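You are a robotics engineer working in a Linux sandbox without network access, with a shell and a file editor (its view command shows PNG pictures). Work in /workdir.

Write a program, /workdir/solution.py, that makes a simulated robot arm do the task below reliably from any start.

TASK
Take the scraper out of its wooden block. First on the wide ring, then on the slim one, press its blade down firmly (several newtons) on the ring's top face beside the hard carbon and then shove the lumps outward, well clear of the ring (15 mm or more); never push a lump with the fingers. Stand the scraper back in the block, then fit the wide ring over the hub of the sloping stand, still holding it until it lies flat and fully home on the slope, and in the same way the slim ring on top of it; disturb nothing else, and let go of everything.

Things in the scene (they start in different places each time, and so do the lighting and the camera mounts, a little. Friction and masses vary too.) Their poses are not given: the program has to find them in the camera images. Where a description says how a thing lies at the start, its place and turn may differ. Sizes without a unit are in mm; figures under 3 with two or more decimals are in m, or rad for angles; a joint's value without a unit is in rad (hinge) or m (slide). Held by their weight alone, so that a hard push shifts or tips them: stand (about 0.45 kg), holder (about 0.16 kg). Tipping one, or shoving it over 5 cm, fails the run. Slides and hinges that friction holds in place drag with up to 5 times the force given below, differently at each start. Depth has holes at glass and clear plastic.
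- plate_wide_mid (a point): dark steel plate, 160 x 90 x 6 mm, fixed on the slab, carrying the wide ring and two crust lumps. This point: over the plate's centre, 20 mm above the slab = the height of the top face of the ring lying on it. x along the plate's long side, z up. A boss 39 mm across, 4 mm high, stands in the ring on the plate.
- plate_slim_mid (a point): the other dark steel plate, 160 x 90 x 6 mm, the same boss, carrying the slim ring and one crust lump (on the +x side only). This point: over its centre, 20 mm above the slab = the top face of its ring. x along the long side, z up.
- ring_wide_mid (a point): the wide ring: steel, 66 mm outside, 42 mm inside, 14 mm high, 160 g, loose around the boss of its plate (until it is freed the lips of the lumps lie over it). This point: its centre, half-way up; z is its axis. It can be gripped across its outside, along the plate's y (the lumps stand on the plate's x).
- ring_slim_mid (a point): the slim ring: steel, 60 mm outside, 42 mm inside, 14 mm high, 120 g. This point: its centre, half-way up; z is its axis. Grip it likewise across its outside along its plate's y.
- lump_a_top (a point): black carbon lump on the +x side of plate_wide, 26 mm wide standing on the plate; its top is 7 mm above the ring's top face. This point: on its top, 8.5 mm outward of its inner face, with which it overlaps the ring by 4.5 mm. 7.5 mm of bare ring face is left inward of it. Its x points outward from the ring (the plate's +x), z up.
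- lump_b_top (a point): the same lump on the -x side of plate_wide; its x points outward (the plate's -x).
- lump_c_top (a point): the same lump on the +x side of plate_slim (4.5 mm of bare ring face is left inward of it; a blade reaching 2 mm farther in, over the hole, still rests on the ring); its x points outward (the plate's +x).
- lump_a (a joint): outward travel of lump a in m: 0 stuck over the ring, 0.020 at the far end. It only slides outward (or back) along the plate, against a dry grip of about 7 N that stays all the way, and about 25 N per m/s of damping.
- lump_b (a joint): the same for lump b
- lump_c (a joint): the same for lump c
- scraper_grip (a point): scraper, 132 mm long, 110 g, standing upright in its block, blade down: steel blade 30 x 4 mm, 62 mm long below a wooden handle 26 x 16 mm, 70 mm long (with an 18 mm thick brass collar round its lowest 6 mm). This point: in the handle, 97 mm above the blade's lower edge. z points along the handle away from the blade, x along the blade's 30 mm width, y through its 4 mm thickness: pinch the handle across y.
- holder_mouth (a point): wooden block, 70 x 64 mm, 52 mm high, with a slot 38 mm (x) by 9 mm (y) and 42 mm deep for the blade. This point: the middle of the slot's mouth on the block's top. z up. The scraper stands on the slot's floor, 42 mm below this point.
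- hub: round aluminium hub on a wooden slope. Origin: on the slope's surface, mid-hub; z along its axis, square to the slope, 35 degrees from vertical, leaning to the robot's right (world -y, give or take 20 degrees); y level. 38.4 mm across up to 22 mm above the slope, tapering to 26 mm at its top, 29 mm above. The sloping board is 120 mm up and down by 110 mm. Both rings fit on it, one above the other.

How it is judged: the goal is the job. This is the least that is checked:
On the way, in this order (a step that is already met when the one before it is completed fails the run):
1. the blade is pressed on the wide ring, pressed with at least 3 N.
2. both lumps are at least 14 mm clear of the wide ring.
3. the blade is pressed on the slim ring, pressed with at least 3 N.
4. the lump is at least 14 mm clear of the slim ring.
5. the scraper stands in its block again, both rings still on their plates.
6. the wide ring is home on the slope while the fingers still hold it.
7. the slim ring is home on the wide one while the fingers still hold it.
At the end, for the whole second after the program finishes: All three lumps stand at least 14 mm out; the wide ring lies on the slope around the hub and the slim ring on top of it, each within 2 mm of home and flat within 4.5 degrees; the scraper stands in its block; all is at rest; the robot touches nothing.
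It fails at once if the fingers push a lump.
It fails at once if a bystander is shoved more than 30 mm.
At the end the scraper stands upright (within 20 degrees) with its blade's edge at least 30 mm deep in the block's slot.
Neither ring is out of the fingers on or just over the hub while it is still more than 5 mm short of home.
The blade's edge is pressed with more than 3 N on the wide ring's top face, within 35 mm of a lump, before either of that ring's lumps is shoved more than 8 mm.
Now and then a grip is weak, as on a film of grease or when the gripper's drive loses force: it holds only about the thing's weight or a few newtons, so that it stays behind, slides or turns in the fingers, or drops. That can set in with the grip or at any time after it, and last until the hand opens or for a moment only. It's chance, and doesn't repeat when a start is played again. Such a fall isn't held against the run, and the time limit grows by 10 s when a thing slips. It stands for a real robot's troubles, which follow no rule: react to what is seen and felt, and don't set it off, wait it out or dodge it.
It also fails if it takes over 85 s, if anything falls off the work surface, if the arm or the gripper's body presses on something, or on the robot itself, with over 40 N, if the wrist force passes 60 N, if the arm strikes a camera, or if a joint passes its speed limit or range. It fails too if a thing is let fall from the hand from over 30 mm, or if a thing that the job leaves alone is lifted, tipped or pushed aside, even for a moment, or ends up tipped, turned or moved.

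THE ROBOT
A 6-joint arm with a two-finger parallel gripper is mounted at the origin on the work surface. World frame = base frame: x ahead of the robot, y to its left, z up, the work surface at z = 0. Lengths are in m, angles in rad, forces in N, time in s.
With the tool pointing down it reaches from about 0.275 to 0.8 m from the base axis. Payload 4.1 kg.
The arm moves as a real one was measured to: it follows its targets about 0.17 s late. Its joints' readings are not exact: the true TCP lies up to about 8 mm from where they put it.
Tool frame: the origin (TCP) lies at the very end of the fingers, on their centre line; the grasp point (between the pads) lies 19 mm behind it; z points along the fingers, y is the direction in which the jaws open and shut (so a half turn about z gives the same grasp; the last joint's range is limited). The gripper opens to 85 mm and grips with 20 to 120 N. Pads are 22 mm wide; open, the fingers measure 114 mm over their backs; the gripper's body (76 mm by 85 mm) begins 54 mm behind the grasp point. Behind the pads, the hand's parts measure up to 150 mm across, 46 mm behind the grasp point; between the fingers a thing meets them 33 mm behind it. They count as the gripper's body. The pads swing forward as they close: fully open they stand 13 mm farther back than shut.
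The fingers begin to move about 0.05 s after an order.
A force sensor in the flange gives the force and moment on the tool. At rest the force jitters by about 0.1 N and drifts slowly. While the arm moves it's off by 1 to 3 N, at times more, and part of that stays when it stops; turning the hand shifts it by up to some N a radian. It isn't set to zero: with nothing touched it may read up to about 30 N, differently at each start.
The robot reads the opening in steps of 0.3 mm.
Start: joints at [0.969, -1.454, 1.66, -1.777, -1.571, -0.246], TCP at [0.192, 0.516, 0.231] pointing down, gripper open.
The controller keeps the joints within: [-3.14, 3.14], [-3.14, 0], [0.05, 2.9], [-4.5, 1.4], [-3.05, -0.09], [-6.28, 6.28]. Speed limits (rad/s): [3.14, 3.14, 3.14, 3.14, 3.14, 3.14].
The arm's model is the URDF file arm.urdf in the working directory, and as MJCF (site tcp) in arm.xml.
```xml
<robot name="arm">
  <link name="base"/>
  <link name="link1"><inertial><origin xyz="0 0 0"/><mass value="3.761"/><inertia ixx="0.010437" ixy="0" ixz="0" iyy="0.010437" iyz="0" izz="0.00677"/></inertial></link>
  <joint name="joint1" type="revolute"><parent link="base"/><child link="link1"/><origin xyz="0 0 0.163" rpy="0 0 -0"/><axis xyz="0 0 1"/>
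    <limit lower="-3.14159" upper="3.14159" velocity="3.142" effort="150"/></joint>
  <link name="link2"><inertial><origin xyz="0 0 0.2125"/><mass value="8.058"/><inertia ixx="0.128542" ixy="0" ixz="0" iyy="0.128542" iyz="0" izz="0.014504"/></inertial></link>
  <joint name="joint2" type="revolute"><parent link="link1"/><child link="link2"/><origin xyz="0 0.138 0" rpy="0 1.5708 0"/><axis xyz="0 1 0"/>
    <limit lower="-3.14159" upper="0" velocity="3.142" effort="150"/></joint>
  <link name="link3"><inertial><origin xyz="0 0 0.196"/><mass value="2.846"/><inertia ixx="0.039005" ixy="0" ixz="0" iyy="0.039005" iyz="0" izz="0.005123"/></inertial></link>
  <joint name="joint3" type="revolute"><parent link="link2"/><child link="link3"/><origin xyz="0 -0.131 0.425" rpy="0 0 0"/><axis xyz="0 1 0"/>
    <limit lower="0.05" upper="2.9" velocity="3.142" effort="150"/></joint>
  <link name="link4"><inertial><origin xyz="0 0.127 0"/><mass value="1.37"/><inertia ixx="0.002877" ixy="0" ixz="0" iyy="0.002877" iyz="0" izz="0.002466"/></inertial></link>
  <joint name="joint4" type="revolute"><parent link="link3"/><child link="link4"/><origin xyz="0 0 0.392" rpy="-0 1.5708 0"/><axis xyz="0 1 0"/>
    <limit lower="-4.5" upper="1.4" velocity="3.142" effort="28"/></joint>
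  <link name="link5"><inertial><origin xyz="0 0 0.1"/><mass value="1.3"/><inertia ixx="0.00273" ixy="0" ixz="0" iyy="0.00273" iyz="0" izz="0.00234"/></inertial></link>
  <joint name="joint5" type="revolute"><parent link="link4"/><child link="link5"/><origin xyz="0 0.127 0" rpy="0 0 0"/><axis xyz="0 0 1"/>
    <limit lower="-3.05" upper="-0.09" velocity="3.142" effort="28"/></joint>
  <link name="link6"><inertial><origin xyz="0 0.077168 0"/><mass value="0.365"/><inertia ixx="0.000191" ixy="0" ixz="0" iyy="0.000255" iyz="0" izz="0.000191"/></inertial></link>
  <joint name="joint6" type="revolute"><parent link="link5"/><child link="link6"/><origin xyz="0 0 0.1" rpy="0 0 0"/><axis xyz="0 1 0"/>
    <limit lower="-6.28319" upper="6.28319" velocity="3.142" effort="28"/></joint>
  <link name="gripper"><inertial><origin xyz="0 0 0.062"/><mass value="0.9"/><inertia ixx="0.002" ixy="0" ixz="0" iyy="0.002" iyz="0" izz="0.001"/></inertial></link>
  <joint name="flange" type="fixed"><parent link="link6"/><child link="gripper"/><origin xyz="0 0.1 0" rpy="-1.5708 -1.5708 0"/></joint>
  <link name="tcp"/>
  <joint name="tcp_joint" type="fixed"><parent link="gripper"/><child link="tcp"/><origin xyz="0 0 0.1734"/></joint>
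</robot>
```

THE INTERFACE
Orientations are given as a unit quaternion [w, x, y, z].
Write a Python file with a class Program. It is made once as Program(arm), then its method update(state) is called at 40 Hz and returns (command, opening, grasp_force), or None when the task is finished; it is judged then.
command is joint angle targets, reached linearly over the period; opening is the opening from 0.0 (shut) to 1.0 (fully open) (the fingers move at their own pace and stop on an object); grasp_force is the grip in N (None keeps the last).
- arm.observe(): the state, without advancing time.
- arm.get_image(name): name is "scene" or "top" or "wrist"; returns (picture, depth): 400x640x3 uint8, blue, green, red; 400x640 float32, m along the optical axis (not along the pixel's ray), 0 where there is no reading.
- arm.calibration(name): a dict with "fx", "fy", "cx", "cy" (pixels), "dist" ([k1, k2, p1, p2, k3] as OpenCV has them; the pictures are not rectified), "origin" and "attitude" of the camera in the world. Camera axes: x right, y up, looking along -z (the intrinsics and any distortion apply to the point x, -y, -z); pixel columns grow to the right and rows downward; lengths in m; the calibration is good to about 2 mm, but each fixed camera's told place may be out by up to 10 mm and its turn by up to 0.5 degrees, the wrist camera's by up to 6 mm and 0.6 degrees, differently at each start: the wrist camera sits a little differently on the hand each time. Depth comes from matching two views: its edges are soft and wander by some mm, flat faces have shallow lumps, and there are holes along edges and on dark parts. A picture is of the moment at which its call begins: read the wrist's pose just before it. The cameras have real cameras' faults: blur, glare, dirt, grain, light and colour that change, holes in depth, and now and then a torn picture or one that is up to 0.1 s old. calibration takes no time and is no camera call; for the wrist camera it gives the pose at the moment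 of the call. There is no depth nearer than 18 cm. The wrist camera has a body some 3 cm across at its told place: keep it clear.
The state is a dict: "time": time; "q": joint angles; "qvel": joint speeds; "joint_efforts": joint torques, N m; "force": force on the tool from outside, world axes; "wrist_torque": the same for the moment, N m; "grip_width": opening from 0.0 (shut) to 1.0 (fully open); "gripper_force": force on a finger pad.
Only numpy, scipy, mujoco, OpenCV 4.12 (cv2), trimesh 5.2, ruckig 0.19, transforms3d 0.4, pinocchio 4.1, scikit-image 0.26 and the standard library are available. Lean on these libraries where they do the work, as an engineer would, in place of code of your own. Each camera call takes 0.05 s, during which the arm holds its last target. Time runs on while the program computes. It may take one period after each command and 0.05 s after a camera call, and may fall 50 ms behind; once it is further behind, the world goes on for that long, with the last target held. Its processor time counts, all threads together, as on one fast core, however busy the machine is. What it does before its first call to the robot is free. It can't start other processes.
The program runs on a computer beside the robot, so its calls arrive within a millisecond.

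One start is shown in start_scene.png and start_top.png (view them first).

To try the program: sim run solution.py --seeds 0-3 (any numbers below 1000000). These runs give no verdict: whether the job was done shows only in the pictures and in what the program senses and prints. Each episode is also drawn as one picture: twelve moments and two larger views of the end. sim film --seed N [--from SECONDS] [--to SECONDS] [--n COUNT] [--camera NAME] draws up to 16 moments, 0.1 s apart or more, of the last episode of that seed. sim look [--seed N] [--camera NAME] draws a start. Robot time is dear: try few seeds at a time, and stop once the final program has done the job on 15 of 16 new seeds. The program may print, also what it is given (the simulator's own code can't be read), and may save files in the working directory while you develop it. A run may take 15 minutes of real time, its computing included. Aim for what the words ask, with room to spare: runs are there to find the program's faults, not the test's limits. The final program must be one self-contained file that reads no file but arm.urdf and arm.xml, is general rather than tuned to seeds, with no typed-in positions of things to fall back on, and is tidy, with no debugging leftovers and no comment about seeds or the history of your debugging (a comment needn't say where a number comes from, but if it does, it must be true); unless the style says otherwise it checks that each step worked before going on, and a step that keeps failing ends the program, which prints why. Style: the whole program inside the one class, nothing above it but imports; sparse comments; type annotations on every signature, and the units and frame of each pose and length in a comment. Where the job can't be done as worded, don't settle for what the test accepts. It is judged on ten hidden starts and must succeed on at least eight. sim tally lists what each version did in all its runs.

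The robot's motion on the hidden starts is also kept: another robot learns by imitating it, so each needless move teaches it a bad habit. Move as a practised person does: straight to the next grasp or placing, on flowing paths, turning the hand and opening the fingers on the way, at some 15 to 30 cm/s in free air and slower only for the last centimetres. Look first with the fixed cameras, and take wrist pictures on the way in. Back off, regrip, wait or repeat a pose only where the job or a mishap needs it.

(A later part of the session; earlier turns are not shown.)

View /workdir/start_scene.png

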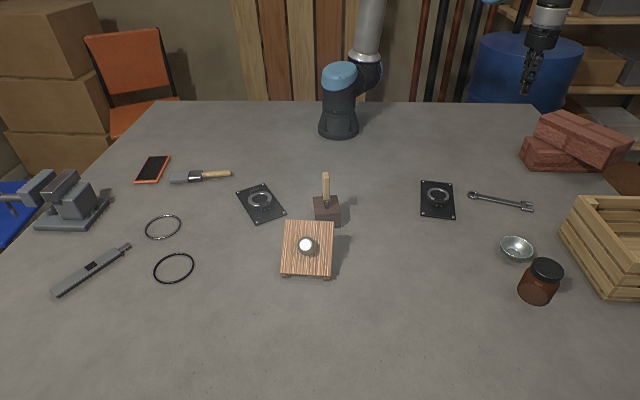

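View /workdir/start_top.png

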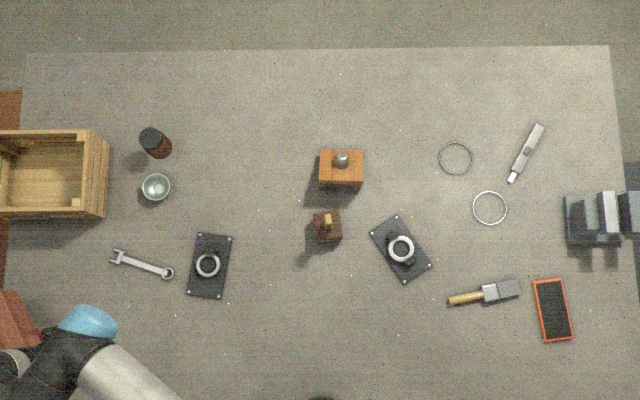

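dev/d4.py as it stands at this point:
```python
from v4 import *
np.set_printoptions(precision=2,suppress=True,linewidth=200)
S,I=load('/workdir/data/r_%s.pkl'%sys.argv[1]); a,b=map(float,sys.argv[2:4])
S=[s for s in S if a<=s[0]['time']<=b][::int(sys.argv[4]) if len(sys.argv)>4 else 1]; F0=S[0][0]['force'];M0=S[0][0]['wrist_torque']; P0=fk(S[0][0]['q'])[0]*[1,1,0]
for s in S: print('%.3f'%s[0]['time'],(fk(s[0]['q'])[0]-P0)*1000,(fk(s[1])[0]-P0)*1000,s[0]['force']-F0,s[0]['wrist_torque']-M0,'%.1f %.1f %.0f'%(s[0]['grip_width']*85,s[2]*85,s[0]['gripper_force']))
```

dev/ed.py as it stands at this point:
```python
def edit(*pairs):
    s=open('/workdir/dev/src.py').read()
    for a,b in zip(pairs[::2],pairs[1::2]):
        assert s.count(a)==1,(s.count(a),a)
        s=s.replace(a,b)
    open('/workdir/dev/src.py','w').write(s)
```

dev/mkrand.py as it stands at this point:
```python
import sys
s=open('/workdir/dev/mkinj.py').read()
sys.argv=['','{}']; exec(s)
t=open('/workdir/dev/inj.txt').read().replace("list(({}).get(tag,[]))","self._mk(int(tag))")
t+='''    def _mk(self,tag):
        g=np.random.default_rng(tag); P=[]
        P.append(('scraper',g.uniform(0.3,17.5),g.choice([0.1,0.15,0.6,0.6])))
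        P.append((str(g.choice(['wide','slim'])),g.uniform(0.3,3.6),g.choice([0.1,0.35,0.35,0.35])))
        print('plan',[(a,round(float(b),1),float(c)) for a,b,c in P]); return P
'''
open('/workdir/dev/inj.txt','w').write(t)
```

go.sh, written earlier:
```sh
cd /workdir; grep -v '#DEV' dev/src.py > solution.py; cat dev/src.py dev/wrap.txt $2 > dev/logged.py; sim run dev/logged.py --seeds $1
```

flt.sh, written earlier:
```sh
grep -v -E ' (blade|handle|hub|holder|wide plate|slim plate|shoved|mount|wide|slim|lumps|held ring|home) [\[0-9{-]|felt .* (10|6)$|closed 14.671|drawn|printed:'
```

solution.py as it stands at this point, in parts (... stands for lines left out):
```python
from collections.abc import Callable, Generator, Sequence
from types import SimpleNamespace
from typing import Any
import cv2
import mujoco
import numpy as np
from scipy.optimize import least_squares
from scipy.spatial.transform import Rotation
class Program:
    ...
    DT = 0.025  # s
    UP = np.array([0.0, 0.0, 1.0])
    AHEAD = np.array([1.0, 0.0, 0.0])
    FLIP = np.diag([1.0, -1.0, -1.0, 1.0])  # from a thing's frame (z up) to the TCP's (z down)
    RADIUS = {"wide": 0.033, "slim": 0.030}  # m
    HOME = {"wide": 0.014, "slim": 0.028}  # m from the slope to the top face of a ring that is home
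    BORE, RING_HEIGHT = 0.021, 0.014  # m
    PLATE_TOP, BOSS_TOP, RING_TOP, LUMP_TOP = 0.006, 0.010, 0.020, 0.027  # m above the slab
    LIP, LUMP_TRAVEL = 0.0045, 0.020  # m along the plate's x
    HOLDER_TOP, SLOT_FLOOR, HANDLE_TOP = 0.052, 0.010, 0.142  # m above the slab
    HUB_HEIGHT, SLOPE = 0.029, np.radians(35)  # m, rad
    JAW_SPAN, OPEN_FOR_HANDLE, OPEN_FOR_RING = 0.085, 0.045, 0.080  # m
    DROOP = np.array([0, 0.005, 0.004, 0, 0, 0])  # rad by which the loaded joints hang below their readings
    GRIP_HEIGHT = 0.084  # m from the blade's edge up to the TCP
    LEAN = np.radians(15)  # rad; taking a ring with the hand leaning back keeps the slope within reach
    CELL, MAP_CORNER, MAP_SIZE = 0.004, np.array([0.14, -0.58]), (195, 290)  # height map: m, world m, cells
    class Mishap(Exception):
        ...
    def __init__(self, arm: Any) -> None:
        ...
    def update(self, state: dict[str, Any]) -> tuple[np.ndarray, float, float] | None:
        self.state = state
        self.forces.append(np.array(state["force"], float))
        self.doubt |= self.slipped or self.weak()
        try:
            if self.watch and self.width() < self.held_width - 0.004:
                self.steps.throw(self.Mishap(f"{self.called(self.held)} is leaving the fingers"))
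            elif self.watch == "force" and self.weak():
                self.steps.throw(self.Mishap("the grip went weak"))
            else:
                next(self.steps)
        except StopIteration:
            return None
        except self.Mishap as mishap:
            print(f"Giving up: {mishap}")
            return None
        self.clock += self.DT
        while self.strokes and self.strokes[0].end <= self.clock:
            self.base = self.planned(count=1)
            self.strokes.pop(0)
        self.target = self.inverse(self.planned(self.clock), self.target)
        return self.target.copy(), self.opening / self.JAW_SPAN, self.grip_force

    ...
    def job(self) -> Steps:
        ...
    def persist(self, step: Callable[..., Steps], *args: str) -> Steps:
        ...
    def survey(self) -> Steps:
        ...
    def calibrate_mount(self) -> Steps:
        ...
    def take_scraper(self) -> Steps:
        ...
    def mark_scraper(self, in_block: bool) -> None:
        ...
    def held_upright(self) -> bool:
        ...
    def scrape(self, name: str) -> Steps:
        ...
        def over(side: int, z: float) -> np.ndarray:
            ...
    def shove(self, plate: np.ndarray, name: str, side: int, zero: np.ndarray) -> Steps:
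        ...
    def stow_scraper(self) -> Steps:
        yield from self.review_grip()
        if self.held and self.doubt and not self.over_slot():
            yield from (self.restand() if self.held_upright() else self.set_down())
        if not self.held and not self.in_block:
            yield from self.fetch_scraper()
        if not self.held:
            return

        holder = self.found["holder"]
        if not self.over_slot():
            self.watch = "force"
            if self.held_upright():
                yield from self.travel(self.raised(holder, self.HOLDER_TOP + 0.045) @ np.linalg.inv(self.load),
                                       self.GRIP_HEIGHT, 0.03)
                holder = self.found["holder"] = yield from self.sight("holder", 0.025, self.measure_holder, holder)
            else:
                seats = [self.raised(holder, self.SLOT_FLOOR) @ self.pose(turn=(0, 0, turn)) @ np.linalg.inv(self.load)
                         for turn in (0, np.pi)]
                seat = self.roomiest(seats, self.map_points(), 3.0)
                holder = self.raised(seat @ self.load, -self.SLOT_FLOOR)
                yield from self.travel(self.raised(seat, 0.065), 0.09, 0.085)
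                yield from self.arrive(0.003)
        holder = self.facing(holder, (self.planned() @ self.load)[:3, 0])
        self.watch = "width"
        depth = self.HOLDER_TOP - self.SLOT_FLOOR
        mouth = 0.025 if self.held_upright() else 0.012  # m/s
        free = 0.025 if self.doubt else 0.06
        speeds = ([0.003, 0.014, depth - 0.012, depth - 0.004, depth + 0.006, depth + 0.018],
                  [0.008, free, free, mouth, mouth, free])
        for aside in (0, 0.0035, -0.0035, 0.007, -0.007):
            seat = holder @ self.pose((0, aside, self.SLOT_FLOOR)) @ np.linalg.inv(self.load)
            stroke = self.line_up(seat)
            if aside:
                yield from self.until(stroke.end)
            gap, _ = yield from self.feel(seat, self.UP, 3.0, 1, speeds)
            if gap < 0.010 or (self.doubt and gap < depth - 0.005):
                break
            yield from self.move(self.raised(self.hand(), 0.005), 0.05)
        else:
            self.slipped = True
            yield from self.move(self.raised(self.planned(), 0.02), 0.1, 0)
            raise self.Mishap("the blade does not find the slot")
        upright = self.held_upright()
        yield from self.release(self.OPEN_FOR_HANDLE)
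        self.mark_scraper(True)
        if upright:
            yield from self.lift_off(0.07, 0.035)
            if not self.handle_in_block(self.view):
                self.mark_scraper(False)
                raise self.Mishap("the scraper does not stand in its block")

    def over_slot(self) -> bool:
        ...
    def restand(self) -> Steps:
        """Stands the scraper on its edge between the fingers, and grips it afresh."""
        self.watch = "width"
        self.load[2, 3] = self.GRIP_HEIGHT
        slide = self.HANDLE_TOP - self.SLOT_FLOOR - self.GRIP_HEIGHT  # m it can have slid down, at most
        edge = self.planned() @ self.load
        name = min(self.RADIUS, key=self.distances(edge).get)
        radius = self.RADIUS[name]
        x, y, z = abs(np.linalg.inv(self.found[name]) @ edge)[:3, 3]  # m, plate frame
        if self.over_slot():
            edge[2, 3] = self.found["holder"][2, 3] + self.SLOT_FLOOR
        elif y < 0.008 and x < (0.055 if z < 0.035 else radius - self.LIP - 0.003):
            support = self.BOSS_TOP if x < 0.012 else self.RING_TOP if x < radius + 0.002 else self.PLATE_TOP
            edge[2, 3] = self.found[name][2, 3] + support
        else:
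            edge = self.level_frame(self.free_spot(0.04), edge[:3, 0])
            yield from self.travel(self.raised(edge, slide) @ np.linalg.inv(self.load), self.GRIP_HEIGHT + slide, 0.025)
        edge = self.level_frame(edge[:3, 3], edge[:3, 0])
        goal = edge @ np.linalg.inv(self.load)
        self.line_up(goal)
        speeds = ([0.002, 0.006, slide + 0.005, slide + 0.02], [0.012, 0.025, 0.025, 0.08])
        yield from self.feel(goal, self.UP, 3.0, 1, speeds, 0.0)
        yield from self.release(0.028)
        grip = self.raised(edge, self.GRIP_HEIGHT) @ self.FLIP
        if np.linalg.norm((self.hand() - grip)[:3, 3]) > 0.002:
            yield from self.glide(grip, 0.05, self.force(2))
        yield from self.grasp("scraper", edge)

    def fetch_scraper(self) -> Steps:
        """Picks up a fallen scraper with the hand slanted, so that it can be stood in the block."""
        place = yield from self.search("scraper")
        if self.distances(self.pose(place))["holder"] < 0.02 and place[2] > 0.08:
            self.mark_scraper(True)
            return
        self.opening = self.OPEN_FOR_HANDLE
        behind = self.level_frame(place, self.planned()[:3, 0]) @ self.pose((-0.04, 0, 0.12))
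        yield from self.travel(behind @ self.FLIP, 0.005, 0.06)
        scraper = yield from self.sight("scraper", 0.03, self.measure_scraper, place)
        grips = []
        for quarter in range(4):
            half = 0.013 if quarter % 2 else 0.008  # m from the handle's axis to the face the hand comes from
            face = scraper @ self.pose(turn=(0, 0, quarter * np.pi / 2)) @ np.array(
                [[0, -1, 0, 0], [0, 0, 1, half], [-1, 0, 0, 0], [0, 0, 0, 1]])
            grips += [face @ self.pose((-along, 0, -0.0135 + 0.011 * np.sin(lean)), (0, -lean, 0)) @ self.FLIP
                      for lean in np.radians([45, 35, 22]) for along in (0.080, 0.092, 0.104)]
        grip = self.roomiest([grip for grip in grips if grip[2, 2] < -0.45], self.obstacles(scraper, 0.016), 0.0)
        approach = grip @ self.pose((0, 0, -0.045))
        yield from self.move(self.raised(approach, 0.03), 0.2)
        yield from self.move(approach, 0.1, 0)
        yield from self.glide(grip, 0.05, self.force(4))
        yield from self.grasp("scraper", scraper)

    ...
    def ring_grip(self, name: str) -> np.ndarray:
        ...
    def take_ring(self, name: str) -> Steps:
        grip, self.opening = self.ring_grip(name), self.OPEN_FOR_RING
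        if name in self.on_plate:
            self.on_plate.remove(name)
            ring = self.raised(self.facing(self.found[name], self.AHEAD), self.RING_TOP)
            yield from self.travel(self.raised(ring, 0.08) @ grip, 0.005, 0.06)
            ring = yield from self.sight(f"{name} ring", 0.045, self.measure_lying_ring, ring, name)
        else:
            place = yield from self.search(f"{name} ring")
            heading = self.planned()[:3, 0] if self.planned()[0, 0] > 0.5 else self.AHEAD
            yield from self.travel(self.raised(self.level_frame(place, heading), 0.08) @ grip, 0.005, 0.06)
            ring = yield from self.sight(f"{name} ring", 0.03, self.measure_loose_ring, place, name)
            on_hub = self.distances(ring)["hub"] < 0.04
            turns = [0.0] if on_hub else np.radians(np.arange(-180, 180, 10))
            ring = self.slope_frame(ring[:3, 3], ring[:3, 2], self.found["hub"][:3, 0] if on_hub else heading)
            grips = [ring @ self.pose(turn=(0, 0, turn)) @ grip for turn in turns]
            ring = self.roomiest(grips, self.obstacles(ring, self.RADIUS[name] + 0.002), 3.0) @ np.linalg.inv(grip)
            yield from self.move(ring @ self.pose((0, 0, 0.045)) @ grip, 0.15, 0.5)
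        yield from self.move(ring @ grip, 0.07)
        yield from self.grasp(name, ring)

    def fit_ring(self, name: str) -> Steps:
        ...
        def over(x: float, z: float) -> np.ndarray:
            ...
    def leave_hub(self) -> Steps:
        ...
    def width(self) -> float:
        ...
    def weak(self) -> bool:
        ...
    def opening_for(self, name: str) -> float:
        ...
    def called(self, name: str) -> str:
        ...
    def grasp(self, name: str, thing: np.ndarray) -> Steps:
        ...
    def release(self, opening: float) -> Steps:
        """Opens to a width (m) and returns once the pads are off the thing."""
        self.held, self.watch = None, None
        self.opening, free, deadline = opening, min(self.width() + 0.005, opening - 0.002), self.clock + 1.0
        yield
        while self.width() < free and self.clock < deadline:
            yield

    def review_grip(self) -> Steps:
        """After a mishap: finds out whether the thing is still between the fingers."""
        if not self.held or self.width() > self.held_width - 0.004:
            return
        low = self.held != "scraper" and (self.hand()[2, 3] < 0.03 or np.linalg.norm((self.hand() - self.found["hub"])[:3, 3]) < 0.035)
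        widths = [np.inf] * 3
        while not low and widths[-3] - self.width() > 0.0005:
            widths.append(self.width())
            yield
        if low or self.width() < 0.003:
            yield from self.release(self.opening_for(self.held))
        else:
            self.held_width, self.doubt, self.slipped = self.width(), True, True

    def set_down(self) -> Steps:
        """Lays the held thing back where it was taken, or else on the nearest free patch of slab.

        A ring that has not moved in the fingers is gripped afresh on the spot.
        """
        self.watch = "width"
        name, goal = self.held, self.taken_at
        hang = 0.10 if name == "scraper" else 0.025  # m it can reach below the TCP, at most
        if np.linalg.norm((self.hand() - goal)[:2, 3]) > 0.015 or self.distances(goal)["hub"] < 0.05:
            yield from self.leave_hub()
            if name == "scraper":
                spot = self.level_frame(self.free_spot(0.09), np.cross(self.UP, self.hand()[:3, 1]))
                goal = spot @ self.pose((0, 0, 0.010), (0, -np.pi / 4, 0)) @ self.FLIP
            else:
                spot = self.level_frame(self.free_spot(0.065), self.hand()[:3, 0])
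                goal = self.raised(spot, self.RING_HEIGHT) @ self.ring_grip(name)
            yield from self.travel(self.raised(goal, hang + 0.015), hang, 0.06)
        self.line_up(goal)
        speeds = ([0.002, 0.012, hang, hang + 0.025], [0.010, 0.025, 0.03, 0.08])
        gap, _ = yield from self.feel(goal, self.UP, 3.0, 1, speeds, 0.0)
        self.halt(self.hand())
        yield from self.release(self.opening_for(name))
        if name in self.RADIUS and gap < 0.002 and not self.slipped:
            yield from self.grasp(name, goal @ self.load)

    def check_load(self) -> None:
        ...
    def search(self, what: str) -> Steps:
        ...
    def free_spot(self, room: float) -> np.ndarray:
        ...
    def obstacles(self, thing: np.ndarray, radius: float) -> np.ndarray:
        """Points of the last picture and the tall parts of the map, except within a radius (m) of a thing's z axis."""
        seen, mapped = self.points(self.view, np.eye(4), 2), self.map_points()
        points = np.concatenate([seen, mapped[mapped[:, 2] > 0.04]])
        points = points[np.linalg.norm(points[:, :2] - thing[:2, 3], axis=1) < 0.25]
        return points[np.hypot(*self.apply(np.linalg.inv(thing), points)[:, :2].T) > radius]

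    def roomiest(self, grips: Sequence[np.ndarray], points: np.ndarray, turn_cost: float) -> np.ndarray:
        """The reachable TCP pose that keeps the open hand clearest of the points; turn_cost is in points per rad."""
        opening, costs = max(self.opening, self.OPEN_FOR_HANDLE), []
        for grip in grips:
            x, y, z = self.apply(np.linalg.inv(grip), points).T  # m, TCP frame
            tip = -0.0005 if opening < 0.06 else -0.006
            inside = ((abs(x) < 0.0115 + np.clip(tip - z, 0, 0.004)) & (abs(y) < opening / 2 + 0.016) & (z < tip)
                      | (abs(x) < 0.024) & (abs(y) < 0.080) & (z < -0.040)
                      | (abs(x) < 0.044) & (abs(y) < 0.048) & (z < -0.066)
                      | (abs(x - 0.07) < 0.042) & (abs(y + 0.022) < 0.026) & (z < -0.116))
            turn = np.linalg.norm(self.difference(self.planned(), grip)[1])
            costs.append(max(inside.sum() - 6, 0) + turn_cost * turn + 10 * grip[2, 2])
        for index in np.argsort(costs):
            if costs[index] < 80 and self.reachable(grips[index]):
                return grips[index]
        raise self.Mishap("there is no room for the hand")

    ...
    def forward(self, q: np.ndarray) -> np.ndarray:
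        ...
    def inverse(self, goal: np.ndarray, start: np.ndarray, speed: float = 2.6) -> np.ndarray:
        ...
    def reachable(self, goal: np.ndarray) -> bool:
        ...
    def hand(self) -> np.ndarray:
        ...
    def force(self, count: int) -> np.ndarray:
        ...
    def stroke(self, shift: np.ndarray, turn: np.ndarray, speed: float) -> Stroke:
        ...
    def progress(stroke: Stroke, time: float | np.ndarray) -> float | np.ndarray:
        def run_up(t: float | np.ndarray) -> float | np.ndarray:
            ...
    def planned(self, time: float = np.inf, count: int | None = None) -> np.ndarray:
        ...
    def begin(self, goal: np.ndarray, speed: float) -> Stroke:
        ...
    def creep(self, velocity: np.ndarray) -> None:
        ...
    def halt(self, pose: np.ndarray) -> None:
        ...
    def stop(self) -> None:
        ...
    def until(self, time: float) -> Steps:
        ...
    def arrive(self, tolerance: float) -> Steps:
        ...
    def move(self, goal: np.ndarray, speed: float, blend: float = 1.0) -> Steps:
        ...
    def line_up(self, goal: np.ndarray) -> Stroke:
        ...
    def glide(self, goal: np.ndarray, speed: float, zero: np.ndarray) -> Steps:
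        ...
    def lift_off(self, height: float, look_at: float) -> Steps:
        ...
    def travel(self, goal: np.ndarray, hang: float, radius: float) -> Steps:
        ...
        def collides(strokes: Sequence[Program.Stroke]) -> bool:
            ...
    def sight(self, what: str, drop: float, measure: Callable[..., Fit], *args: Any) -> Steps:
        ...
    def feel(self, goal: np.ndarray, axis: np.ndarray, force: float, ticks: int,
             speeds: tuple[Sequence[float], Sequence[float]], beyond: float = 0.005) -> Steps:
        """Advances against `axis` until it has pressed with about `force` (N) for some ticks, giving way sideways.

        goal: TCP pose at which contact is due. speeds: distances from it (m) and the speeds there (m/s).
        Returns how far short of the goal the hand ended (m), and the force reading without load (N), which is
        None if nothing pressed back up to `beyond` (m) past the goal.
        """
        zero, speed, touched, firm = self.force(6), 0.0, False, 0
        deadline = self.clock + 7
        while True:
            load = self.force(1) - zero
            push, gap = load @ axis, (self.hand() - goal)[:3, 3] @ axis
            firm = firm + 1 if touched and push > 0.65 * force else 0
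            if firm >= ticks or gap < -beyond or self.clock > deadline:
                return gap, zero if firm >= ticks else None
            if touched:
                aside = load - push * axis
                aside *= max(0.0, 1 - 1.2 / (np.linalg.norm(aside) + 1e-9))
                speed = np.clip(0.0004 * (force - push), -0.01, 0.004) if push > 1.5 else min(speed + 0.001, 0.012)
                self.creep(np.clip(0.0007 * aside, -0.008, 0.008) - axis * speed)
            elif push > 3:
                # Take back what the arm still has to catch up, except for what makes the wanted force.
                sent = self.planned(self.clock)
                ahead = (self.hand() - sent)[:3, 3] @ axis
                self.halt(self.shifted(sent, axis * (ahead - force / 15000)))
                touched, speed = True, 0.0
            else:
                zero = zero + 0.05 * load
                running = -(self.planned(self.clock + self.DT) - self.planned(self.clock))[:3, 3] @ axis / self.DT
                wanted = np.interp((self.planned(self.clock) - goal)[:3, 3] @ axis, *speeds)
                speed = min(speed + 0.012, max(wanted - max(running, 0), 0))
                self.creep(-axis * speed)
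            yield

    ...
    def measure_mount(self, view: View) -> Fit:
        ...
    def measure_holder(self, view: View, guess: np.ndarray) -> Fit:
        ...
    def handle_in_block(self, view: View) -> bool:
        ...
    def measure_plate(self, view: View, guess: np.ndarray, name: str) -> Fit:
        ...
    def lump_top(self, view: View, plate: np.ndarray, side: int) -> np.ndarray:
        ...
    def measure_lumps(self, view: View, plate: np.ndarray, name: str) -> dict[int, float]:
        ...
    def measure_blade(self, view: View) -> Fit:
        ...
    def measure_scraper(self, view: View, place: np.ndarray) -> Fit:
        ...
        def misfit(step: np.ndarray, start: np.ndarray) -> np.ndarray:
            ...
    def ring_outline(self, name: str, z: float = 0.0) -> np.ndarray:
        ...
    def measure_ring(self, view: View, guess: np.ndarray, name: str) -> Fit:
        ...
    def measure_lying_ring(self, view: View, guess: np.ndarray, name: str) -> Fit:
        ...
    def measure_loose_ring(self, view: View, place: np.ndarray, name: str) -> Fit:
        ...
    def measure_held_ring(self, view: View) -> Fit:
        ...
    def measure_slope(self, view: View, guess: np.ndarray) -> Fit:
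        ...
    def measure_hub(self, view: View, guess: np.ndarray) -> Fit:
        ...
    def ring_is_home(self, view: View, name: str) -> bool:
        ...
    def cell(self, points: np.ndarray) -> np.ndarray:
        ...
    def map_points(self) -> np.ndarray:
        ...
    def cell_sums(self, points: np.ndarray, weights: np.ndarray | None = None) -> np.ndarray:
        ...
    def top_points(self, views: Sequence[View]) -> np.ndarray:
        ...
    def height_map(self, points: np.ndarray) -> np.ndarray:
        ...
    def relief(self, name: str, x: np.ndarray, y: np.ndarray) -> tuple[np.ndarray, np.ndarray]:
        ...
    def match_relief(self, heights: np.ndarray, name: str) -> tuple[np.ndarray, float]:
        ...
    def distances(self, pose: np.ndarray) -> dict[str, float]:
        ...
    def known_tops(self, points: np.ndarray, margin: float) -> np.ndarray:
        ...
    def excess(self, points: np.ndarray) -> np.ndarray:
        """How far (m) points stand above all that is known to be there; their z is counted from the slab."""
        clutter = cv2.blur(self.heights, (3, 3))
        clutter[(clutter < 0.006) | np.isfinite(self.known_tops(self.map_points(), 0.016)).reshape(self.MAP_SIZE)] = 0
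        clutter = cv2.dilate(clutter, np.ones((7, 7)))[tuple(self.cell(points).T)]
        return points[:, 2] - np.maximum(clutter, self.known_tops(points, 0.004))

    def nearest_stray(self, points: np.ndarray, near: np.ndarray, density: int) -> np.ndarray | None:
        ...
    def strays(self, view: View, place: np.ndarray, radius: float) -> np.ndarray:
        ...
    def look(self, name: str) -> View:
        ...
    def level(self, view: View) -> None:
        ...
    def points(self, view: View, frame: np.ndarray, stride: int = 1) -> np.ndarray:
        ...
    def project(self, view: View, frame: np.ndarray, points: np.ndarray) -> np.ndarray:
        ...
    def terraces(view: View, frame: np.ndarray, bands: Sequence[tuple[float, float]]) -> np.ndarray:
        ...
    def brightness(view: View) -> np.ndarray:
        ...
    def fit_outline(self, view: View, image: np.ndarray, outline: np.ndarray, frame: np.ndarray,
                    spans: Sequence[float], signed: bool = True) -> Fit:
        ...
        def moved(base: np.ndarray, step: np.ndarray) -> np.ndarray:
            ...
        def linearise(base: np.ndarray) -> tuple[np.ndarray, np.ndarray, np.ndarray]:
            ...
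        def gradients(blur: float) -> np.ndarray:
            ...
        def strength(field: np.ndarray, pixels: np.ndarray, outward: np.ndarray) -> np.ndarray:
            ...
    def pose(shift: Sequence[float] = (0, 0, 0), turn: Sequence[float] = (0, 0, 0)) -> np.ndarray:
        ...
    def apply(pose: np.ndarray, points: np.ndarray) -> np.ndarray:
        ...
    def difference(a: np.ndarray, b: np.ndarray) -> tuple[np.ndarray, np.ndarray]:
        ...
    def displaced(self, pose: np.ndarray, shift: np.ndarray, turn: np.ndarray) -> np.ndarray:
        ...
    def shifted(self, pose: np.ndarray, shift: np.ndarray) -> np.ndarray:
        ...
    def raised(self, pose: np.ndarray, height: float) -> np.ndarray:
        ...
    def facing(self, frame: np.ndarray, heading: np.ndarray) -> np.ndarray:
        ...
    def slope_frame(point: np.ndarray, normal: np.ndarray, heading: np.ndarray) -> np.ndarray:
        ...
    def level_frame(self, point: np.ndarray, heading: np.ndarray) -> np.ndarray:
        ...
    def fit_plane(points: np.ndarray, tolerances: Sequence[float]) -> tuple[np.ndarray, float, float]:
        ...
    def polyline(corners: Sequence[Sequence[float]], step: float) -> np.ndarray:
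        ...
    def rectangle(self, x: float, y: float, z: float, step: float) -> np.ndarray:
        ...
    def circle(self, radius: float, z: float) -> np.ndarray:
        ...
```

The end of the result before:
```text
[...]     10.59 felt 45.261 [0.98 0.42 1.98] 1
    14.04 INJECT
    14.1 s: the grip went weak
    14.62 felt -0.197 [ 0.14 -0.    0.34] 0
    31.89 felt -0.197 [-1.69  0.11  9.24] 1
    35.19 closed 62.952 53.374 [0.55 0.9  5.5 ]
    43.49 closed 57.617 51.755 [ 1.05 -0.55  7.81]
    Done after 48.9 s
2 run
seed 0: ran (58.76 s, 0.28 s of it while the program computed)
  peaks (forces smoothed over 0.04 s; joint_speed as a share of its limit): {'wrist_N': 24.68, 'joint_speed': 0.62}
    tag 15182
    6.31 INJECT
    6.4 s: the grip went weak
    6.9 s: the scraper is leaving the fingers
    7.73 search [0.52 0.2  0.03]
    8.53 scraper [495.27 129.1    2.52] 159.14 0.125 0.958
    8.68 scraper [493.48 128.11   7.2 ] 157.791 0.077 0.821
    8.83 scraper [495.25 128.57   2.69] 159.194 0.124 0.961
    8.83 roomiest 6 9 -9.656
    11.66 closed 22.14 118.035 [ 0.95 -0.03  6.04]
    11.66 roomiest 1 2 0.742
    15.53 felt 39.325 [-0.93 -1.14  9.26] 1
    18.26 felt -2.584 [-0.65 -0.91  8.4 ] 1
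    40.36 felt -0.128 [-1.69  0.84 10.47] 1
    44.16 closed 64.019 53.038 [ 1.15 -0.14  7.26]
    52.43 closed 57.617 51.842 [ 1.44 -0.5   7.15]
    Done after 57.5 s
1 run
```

```bash
cd /workdir/dev; python3 d4.py 04420 10.2 11.9 2
```

```text
10.217 [  0.     0.   110.87] [  0.35   0.71 130.02] [0. 0. 0.] [0. 0. 0.] 14.7 0.0 117
10.267 [ -0.06   0.04 114.54] [  0.91   2.23 139.42] [-0.76 -0.48 -0.14] [-0.01  0.    0.01] 14.7 0.0 117
10.317 [  0.05   0.26 119.96] [  1.43   3.62 148.62] [-0.55 -0.22 -0.98] [-0.05  0.    0.  ] 14.7 0.0 117
10.367 [  0.37   0.92 126.93] [  1.56   4.08 156.5 ] [-0.25  0.56 -0.29] [-0.03 -0.    0.02] 14.7 0.0 117
10.417 [  0.84   1.87 134.88] [  1.51   4.08 162.39] [0.33 0.7  0.03] [-0.   -0.01 -0.  ] 14.7 0.0 117
10.467 [  1.26   2.73 142.99] [  1.48   4.07 166.07] [0.55 0.63 1.39] [ 0.02 -0.01  0.  ] 15.5 0.0 48
10.517 [  1.53   3.34 150.45] [  1.41   3.08 146.56] [-0.43 -0.93  2.8 ] [ 0.02 -0.02  0.02] 15.7 0.0 12
10.567 [  2.04   3.69 155.1 ] [  1.34   3.07 154.9 ] [0.87 1.15 5.08] [ 0.04 -0.08 -0.  ] 15.7 0.0 9
10.617 [  2.01   3.55 153.72] [  1.34   3.07 154.9 ] [ 0.21  0.05 -0.27] [ 0.   -0.04  0.01] 15.7 28.0 8
10.667 [  1.33   3.27 152.47] [  1.34   3.07 154.9 ] [-0.03  0.18  0.29] [-0.01  0.04  0.01] 18.1 28.0 0
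10.717 [  1.35   3.19 153.13] [  1.34   3.07 154.76] [0.39 0.16 1.33] [-0.  0.  0.] 25.3 28.0 0
10.767 [  1.4    3.15 153.86] [  1.35   3.07 153.96] [ 0.52 -0.12  1.8 ] [-0.01 -0.01  0.  ] 28.0 28.0 0
10.817 [  1.4    3.13 154.27] [  1.36   3.07 152.26] [0.15 0.23 1.68] [-0.01 -0.01  0.02] 28.0 28.0 0
10.867 [  1.43   3.11 154.24] [  1.38   3.07 149.89] [-0.22  0.34  1.57] [-0.01 -0.01  0.01] 28.0 28.0 0
10.917 [  1.43   3.1  153.62] [  1.4    3.08 147.39] [0.25 0.5  1.9 ] [-0.01 -0.01  0.01] 28.0 28.0 0
10.967 [  1.45   3.1  152.36] [  1.42   3.08 144.88] [-0.59  0.73  1.65] [ 0.   -0.01  0.01] 28.0 28.0 0
11.017 [  1.45   3.1  150.58] [  1.45   3.08 142.38] [0.04 0.88 1.78] [ 0.02 -0.01  0.01] 28.0 28.0 0
11.067 [  1.45   3.09 148.47] [  1.47   3.09 139.88] [-0.11  0.74  1.78] [ 0.01 -0.    0.01] 28.0 28.0 0
11.117 [  1.42   3.08 146.14] [  1.49   3.09 137.37] [-0.4   0.38  1.96] [ 0.03  0.01 -0.01] 28.0 28.0 0
11.167 [  1.46   3.09 143.79] [  1.51   3.1  134.87] [-0.13  0.7   2.67] [0.02 0.01 0.01] 28.0 28.0 0
11.217 [  1.48   3.1  141.36] [  1.53   3.1  132.36] [-0.26  0.79  2.77] [0.02 0.01 0.  ] 28.0 28.0 0
11.267 [  1.5   3.1 138.9] [  1.55   3.1  129.86] [0.44 0.3  2.57] [ 0.02 -0.    0.02] 28.0 28.0 0
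11.317 [  1.52   3.1  136.4 ] [  1.57   3.11 127.36] [ 0.56 -0.32  2.28] [0.02 0.   0.  ] 28.0 28.0 0
11.367 [  1.54   3.11 133.92] [  1.59   3.11 124.85] [ 0.29 -0.82  1.5 ] [ 0.01 -0.    0.01] 28.0 28.0 0
11.417 [  1.56   3.11 131.42] [  1.61   3.11 122.35] [ 0.97 -0.1   1.81] [ 0.01 -0.   -0.  ] 28.0 28.0 0
11.467 [  1.59   3.11 128.92] [  1.63   3.12 119.84] [ 0.81 -0.14  2.12] [0.02 0.01 0.  ] 28.0 28.0 0
11.517 [  1.61   3.11 126.42] [  1.65   3.12 117.34] [ 0.73 -0.02  2.35] [0.02 0.   0.01] 28.0 28.0 0
11.567 [  1.62   3.11 123.92] [  1.67   3.12 114.83] [0.43 0.63 2.51] [ 0.01  0.   -0.  ] 28.0 28.0 0
11.617 [  1.64   3.12 121.41] [  1.69   3.13 112.43] [0.45 0.18 1.97] [0.02 0.01 0.01] 28.0 28.0 0
11.667 [  1.66   3.13 118.9 ] [  1.7    3.13 110.63] [-0.19 -0.11  2.25] [-0.   -0.01  0.01] 28.0 28.0 0
11.717 [  1.68   3.13 116.46] [  1.71   3.13 109.73] [ 0.18 -0.94  1.74] [ 0.01 -0.    0.  ] 28.0 28.0 0
11.767 [  1.72   3.14 114.25] [  1.71   3.13 109.55] [ 0.5  -0.36  2.24] [ 0.01 -0.    0.  ] 28.0 28.0 0
11.817 [  1.66   3.12 112.41] [  1.71   3.13 109.55] [0.77 0.04 1.64] [ 0.01  0.01 -0.  ] 28.0 28.0 0
11.867 [  1.64   3.12 111.17] [  1.71   3.13 109.55] [ 0.41 -0.23  1.77] [ 0.02 -0.    0.01] 28.0 28.0 0
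```

```bash
cd /workdir/dev; python3 - <<'E'
from ed import edit
s=open('src.py').read()
def between(a,b): return s[s.index(a):s.index(b)]
edit(
"self.feel(seat, self.UP, 3.0, 1, speeds)","self.feel(seat, self.UP, 5.0, 4, speeds)",
"        yield from self.feel(goal, self.UP, 3.0, 1, speeds, 0.0)","        yield from self.feel(goal, self.UP, 6.0, 4, speeds, 0.0)",
"_ = yield from self.feel(goal, self.UP, 3.0, 1, speeds, 0.0)","_ = yield from self.feel(goal, self.UP, 6.0, 4, speeds, 0.0)",
"push > 0.65 * force else 0","push > 0.7 * force else 0",
'''        zero, speed, touched, firm = self.force(6), 0.0, False, 0
''','''        zero, speed, touched, firm, slack = self.force(6), 0.0, False, 0, 0
''',
'''            if touched:
                aside''','''            slack = slack + 1 if push < 1.5 else 0
            touched = touched and slack < 12
            if touched:
                aside''',
between('    def review_grip','    def set_down'),
'''    def review_grip(self) -> Steps:
        """After a mishap: finds out whether the thing is still between the fingers."""
        if not (self.held and self.doubt):
            return
        low = self.held in self.RADIUS and (self.hand()[2, 3] < 0.03 or self.from_hub(self.hand()) < 0.035)
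        widths = [np.inf] * 4
        # The jolt of stopping must be over too, or it would pass for a touch.
        while len(widths) < 14 or widths[-4] - self.width() > 0.0005:
            if self.width() < (self.held_width - 0.004 if low else 0.003):
                yield from self.release(self.opening_for(self.held))
                return
            widths.append(self.width())
            yield
        if self.width() < self.held_width - 0.004:
            self.held_width, self.slipped = self.width(), True

    def from_hub(self, pose: np.ndarray) -> float:
        return float(np.linalg.norm((pose - self.found["hub"])[:3, 3]))

''',
'''        self.doubt |= self.slipped or self.weak()
''','''        leaving = self.width() < self.held_width - 0.004
        self.doubt = self.doubt or self.slipped or leaving or self.weak()
''',
"if self.watch and self.width() < self.held_width - 0.004:","if self.watch and leaving:",
'''        return points[:, 2] - np.maximum(clutter, self.known_tops(points, 0.004))
''','''        return points[:, 2] - np.maximum(np.where(clutter > 0.03, np.inf, clutter), self.known_tops(points, 0.004))
''',
between('    def roomiest','        for grip in grips:'),
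'''    def roomiest(self, grips: Sequence[np.ndarray], handicaps: Sequence[float], points: np.ndarray) -> np.ndarray:
        """The reachable TCP pose with the fewest points inside the open hand, after adding each one's handicap."""
        opening, costs = max(self.opening, self.OPEN_FOR_HANDLE), np.array(handicaps, float)
''',
"        for grip in grips:\n            x, y, z","        for index, grip in enumerate(grips):\n            x, y, z",
'''            turn = np.linalg.norm(self.difference(self.planned(), grip)[1])
            costs.append(max(inside.sum() - 6, 0) + turn_cost * turn + 10 * grip[2, 2])
''','''            costs[index] += max(inside.sum() - 6, 0)
''',
'''    def roomiest''','''    def turns_to(self, poses: Sequence[np.ndarray]) -> np.ndarray:
        """Angles (rad) through which the hand would have to turn to each TCP pose."""
        return np.array([np.linalg.norm(self.difference(self.planned(), pose)[1]) for pose in poses])

    def roomiest''',
"self.roomiest(seats, self.map_points(), 3.0)","self.roomiest(seats, self.turns_to(seats), self.map_points())",
'''            ring = self.roomiest(grips, self.obstacles(ring, self.RADIUS[name] + 0.002), 3.0) @ np.linalg.inv(grip)
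''','''            around = self.obstacles(ring, self.RADIUS[name] + 0.002)
            ring = self.roomiest(grips, 3 * self.turns_to(grips), around) @ np.linalg.inv(grip)
''',
between('        grips = []\n        for quarter','        approach = grip'),
'''        grips, handicaps = [], []
        for quarter in range(4):
            half = 0.013 if quarter % 2 else 0.008  # m from the handle's axis to the face the hand comes from
            face = scraper @ self.pose(turn=(0, 0, quarter * np.pi / 2))
            face = self.slope_frame(self.apply(face, np.array([0, half, 0])), face[:3, 1], -face[:3, 2])
            for lean, handicap in ((0.7, 0), (0.55, 3), (0.38, 12)):  # rad from the face's normal
                for along in (0.080, 0.092, 0.104):  # m from the edge
                    grip = face @ self.pose((-along, 0, 0.011 * np.sin(lean) - 0.0135), (0, -lean, 0)) @ self.FLIP
                    if grip[2, 2] < -0.45:
                        grips.append(grip)
                        handicaps.append(handicap + 100 * along + 10 * max(grip[2, 2] + 0.7, 0))
        grip = self.roomiest(grips, handicaps, self.obstacles(scraper, 0.016))
''',
"self.roomiest(seats","self.roomiest(seats")
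E
awk 'length>120 && !/#DEV/{print FILENAME":"FNR": "$0}' src.py; python3 mkrand.py; bash go.sh 20-27 dev/inj.txt > log.txt; bash flt.sh < log.txt | grep -v closed
```

```text
src.py:715:         """Moves straight to a TCP pose; returns when the share `blend` of the slowing down is left for the next move."""
src.py:1037:             height = np.select([(out > -self.LIP) & (out < 0.016) & (abs(y) < 0.013), r < self.BORE, r < self.RADIUS[name]],
src.py:1052:                 matches.append((errors.min() / (shape[mask] ** 2).sum(), yaw, np.unravel_index(errors.argmin(), errors.shape)))
src.py:1076:                 proud = np.select([r < 0.019, r < self.RADIUS["wide"]], [self.HUB_HEIGHT, self.RING_HEIGHT * len(self.seated)])
src.py:1082:                 top = np.select([lump & (abs(y) < 0.013 + margin), (name in self.on_plate) & (r < self.RADIUS[name]), r < 0.0195],
src.py:1098:         patches = cv2.morphologyEx((self.cell_sums(points) >= density).astype(np.uint8), cv2.MORPH_OPEN, np.ones((2, 2)))
src.py:1137:         self.view = SimpleNamespace(name=name, picture=picture, valid=depth > 0, cloud=self.rays[name] * depth[..., None],
seed 20: ran (51.98 s, 0.31 s of it while the program computed)
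  peaks (forces smoothed over 0.04 s; joint_speed as a share of its limit): {'wrist_N': 25.1, 'joint_speed': 0.43}
    tag 27284
    plan [('scraper', 9.5, 0.6), ('slim', 2.0, 0.35)]
    14.36 INJECT
    14.4 s: the grip went weak
    15.1 s: the scraper is leaving the fingers
    15.71 search [ 0.4  -0.11  0.02]
    16.51 scraper [ 397.33 -180.11    1.38] 173.494 0.111 0.936
    16.66 scraper [ 399.1  -179.29    1.19] 174.578 0.113 0.921
    16.81 scraper [ 398.19 -179.41    1.42] 173.877 0.11 0.924
    16.81 roomiest 0 9 8.0
    21.13 roomiest 1 2 1.523
    26.38 felt 0.739 [-1.39 -1.06  9.39] 4
seed 21: ran (49.69 s, 0.24 s of it while the program computed)
  peaks (forces smoothed over 0.04 s; joint_speed as a share of its limit): {'wrist_N': 39.73, 'joint_speed': 0.65}
    tag 26524
    plan [('scraper', 17.4, 0.6), ('slim', 2.9, 0.35)]
    22.72 INJECT
    23.49 felt 32.834 [-4.88  2.11 33.88] 4
    39.09 INJECT
    39.2 s: the grip went weak
    40.79 search [0.7  0.05 0.02]
    41.99 roomiest 18 36 0.009
    Done after 48.4 s
seed 22: ran (58.09 s, 0.29 s of it while the program computed)
  peaks (forces smoothed over 0.04 s; joint_speed as a share of its limit): {'wrist_N': 26.92, 'joint_speed': 0.69}
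    tag 96631
    plan [('scraper', 10.3, 0.1), ('wide', 3.4, 0.35)]
    5.0 s: the grip went weak
    5.37 felt -0.037 [0.37 0.26 2.19] 0
    15.17 INJECT
    15.2 s: the grip went weak
    18.24 felt 24.294 [-4.36 -0.11 23.16] 4
    28.24 felt -0.187 [-2.03  0.5  10.04] 4
    35.29 INJECT
    39.49 felt 6.371 [-1.94  1.13  8.08] 4
    40.52 search [ 0.73 -0.09  0.02]
    41.14 roomiest 20 36 1.046
    50.8 s: the grip went weak
    51.07 felt -0.087 [ 0.12  0.   -0.01] 0
    Done after 56.8 s
seed 23: ran (53.12 s, 0.29 s of it while the program computed)
  peaks (forces smoothed over 0.04 s; joint_speed as a share of its limit): {'wrist_N': 24.53, 'joint_speed': 0.54}
    tag 16973
    plan [('scraper', 16.3, 0.1), ('slim', 1.0, 0.35)]
    20.97 INJECT
    21.0 s: the grip went weak
    23.14 felt 45.538 [-1.19 -0.7  18.67] 4
    28.57 felt -0.211 [-1.87  0.09  8.97] 4
    42.34 INJECT
    42.4 s: the grip went weak
    43.92 search [ 0.59 -0.17  0.02]
    45.04 roomiest 18 36 0.004
    Done after 51.8 s
seed 24: ran (56.18 s, 0.28 s of it while the program computed)
  peaks (forces smoothed over 0.04 s; joint_speed as a share of its limit): {'wrist_N': 32.22, 'joint_speed': 0.62}
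    tag 14939
    plan [('scraper', 5.4, 0.6), ('slim', 2.7, 0.1)]
    10.10 INJECT
    10.2 s: the grip went weak
    11.05 felt 5.007 [-0.82  0.83  7.23] 4
    15.1 s: the scraper has moved in the fingers
    17.48 felt 10.234 [-2.3   1.46 18.  ] 4
    32.88 felt -0.006 [-1.81 -0.3   8.09] 4
    48.33 INJECT
    48.4 s: the grip went weak
    49.73 search [0.73 0.01 0.09]
    50.92 roomiest 0 1 1.813
    Done after 54.9 s
seed 25: ran (63.88 s, 0.28 s of it while the program computed)
  peaks (forces smoothed over 0.04 s; joint_speed as a share of its limit): {'wrist_N': 24.37, 'joint_speed': 0.65}
    tag 01180
    plan [('scraper', 10.3, 0.15), ('slim', 1.5, 0.35)]
    15.30 INJECT
    15.4 s: the grip went weak
    16.18 search [ 0.59 -0.1   0.11]
    16.98 scraper [ 547.09 -115.13    1.02] 110.552 0.763 0.957
    17.12 scraper [ 547.   -113.78    1.04] 110.196 0.765 0.967
    17.27 scraper [ 547.52 -115.3     1.07] 111.395 0.765 0.968
    17.27 roomiest 0 15 8.0
    20.48 roomiest 1 2 1.499
    25.93 felt -0.148 [-1.71 -0.55  9.74] 4
    39.52 felt -0.05 [-1.99  1.22  8.9 ] 4
    53.45 INJECT
    53.5 s: the grip went weak
    55.00 search [ 0.75 -0.1   0.02]
    56.20 roomiest 18 36 0.005
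    Done after 62.6 s
seed 26: stopped at 40.28 s: the arm or the gripper's body pressed on something with over 40 N (gripper body on scraper_c1) (40.28 s, 0.28 s of it while the program computed)
  peaks (forces smoothed over 0.04 s; joint_speed as a share of its limit): {'wrist_N': 42.86, 'joint_speed': 0.49}
    tag 27665
    plan [('scraper', 6.8, 0.15), ('wide', 1.0, 0.35)]
    6.9 s: the grip went weak
    8.86 felt 3.07 [-1.74 -0.54 11.01] 4
    9.7 s: the grip went weak
    10.11 felt -0.026 [-0.27 -0.12  0.08] 0
    11.38 INJECT
    11.5 s: the grip went weak
    12.73 felt 34.238 [-2.24 -0.22 15.31] 4
    32.11 felt -0.093 [-2.5   0.03 10.54] 4
    36.41 INJECT
    36.5 s: the grip went weak
    38.01 search [0.54 0.11 0.02]
    38.96 roomiest 4 36 7.33
seed 27: ran (52.65 s, 0.3 s of it while the program computed)
  peaks (forces smoothed over 0.04 s; joint_speed as a share of its limit): {'wrist_N': 23.5, 'joint_speed': 0.65}
    tag 07357
    plan [('scraper', 7.1, 0.1), ('slim', 1.9, 0.35)]
    12.07 INJECT
    13.2 s: the grip went weak during the shove
    13.90 felt 11.27 [-2.18  1.55 16.97] 4
    28.77 felt -0.03 [-1.82  0.8   9.92] 4
    42.27 INJECT
    42.4 s: the grip went weak
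    43.80 search [0.76 0.02 0.02]
    45.00 roomiest 18 36 0.006
    Done after 51.4 s
8 run
```

```bash
cd /workdir/dev; awk '/^seed 20: /,/^seed 21: /' log.txt | tail -42; awk '/^seed 24: /,/^seed 25: /' log.txt | sed -n 14,40p
```

```text
    16.66 scraper [ 399.1  -179.29    1.19] 174.578 0.113 0.921
    16.81 scraper [ 398.19 -179.41    1.42] 173.877 0.11 0.924
    16.81 roomiest 0 9 8.0
    21.13 closed 22.407 118.703 [-0.11  0.74  4.63]
    21.13 roomiest 1 2 1.523
    26.38 felt 0.739 [-1.39 -1.06  9.39] 4
    28.66 holder [560.97  98.49  -0.46] 22.124 1.0 0.782
    28.81 holder [561.13  97.88  -0.46] 22.333 1.0 0.736
    28.81 handle 759
    30.21 closed 22.14 116.566 [-0.79 -0.13  5.72]
    31.96 slim plate [388.93 212.55  -0.63] -3.919 1.0 0.591
    32.11 slim plate [388.93 212.55  -0.6 ] -3.834 1.0 0.596
    32.11 load scraper [0. 0. 0.] 0.0 0.0
    33.71 felt 6.761 [-0.23 -0.64 10.63] 10
    33.7 s: the blade did not land on the slim ring
    35.36 slim plate [388.94 212.62  -0.55] -3.887 1.0 0.617
    35.51 slim plate [388.84 212.62  -0.55] -3.941 1.0 0.591
    35.51 load scraper [0. 0. 0.] 0.0 0.0
    37.08 felt 6.719 [-0.49  0.22 10.52] 10
    37.1 s: the blade did not land on the slim ring
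    38.73 slim plate [389.03 212.6   -0.56] -4.062 1.0 0.63
    38.88 slim plate [389.13 212.58  -0.57] -3.926 1.0 0.609
    38.88 load scraper [0. 0. 0.] 0.0 0.0
    40.46 felt 6.732 [ 0.44  0.45 10.71] 10
    40.5 s: the blade did not land on the slim ring
    42.11 slim plate [388.96 212.55  -0.57] -4.068 1.0 0.604
    42.26 slim plate [388.97 212.62  -0.56] -4.07 1.0 0.574
    42.26 load scraper [0. 0. 0.] 0.0 0.0
    43.86 felt 6.728 [-0.39 -0.51 10.22] 10
    43.9 s: the blade did not land on the slim ring
    45.51 slim plate [388.71 212.57  -0.57] -3.922 1.0 0.609
    45.66 slim plate [388.83 212.51  -0.57] -3.839 1.0 0.587
    45.66 load scraper [0. 0. 0.] 0.0 0.0
    47.26 felt 6.744 [-0.57 -0.5  10.5 ] 10
    47.3 s: the blade did not land on the slim ring
    48.91 slim plate [388.88 212.65  -0.57] -4.001 1.0 0.626
    49.06 slim plate [388.9  212.6   -0.56] -3.94 1.0 0.591
    49.06 load scraper [0. 0. 0.] 0.0 0.0
    50.66 felt 6.709 [-0.53  0.28 10.88] 10
    50.7 s: the blade did not land on the slim ring
    Giving up: scrape slim keeps failing: the blade did not land on the slim ring
seed 21: ran (49.69 s, 0.24 s of it while the program computed)
    4.67 closed 14.671 116.741 [-0.43  0.07  3.59]
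    6.53 wide plate [ 530.7  -153.55   -0.87] 41.206 1.0 0.887
    6.67 wide plate [ 530.41 -153.5    -0.88] 41.308 1.0 0.883
    6.67 load scraper [ 0.64  0.   -0.37] 0.294 0.886
    8.28 felt -0.183 [-1.79  0.61  9.59] 10
    9.50 shoved -0.125 19.743 12.488
    10.10 INJECT
    10.2 s: the grip went weak
    11.05 felt 5.007 [-0.82  0.83  7.23] 4
    11.78 closed 14.671 116.701 [-0.53  0.43  5.15]
    12.55 wide plate [ 529.82 -154.03   -0.91] 41.252 1.0 0.874
    12.70 wide plate [ 529.86 -153.97   -0.88] 41.138 1.0 0.826
    12.70 load scraper [1.25 0.   5.31] 1.273 0.797
    14.22 felt 9.889 [-1.    0.57 10.37] 10
    14.2 s: the blade did not land on the wide ring
    14.95 wide plate [ 529.69 -153.89   -0.93] 41.171 1.0 0.857
    15.10 wide plate [ 529.78 -153.77   -0.89] 41.226 1.0 0.848
    15.10 load scraper [1.07 0.   7.21] 0.952 0.796
    15.10 load scraper [1.33 0.   7.25] 1.138 0.847
    15.1 s: the scraper has moved in the fingers
    17.48 felt 10.234 [-2.3   1.46 18.  ] 4
    18.35 closed 14.671 116.703 [-0.94  1.31  5.13]
    19.12 wide plate [ 529.84 -153.78   -0.9 ] 41.225 1.0 0.896
    19.27 wide plate [ 529.95 -153.95   -0.89] 41.14 1.0 0.9
    19.27 load scraper [-0.17  0.    0.3 ] 0.127 0.894
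    20.88 felt -0.069 [-1.53  0.74  9.75] 10
    22.02 shoved 0.389 16.356 9.755
```

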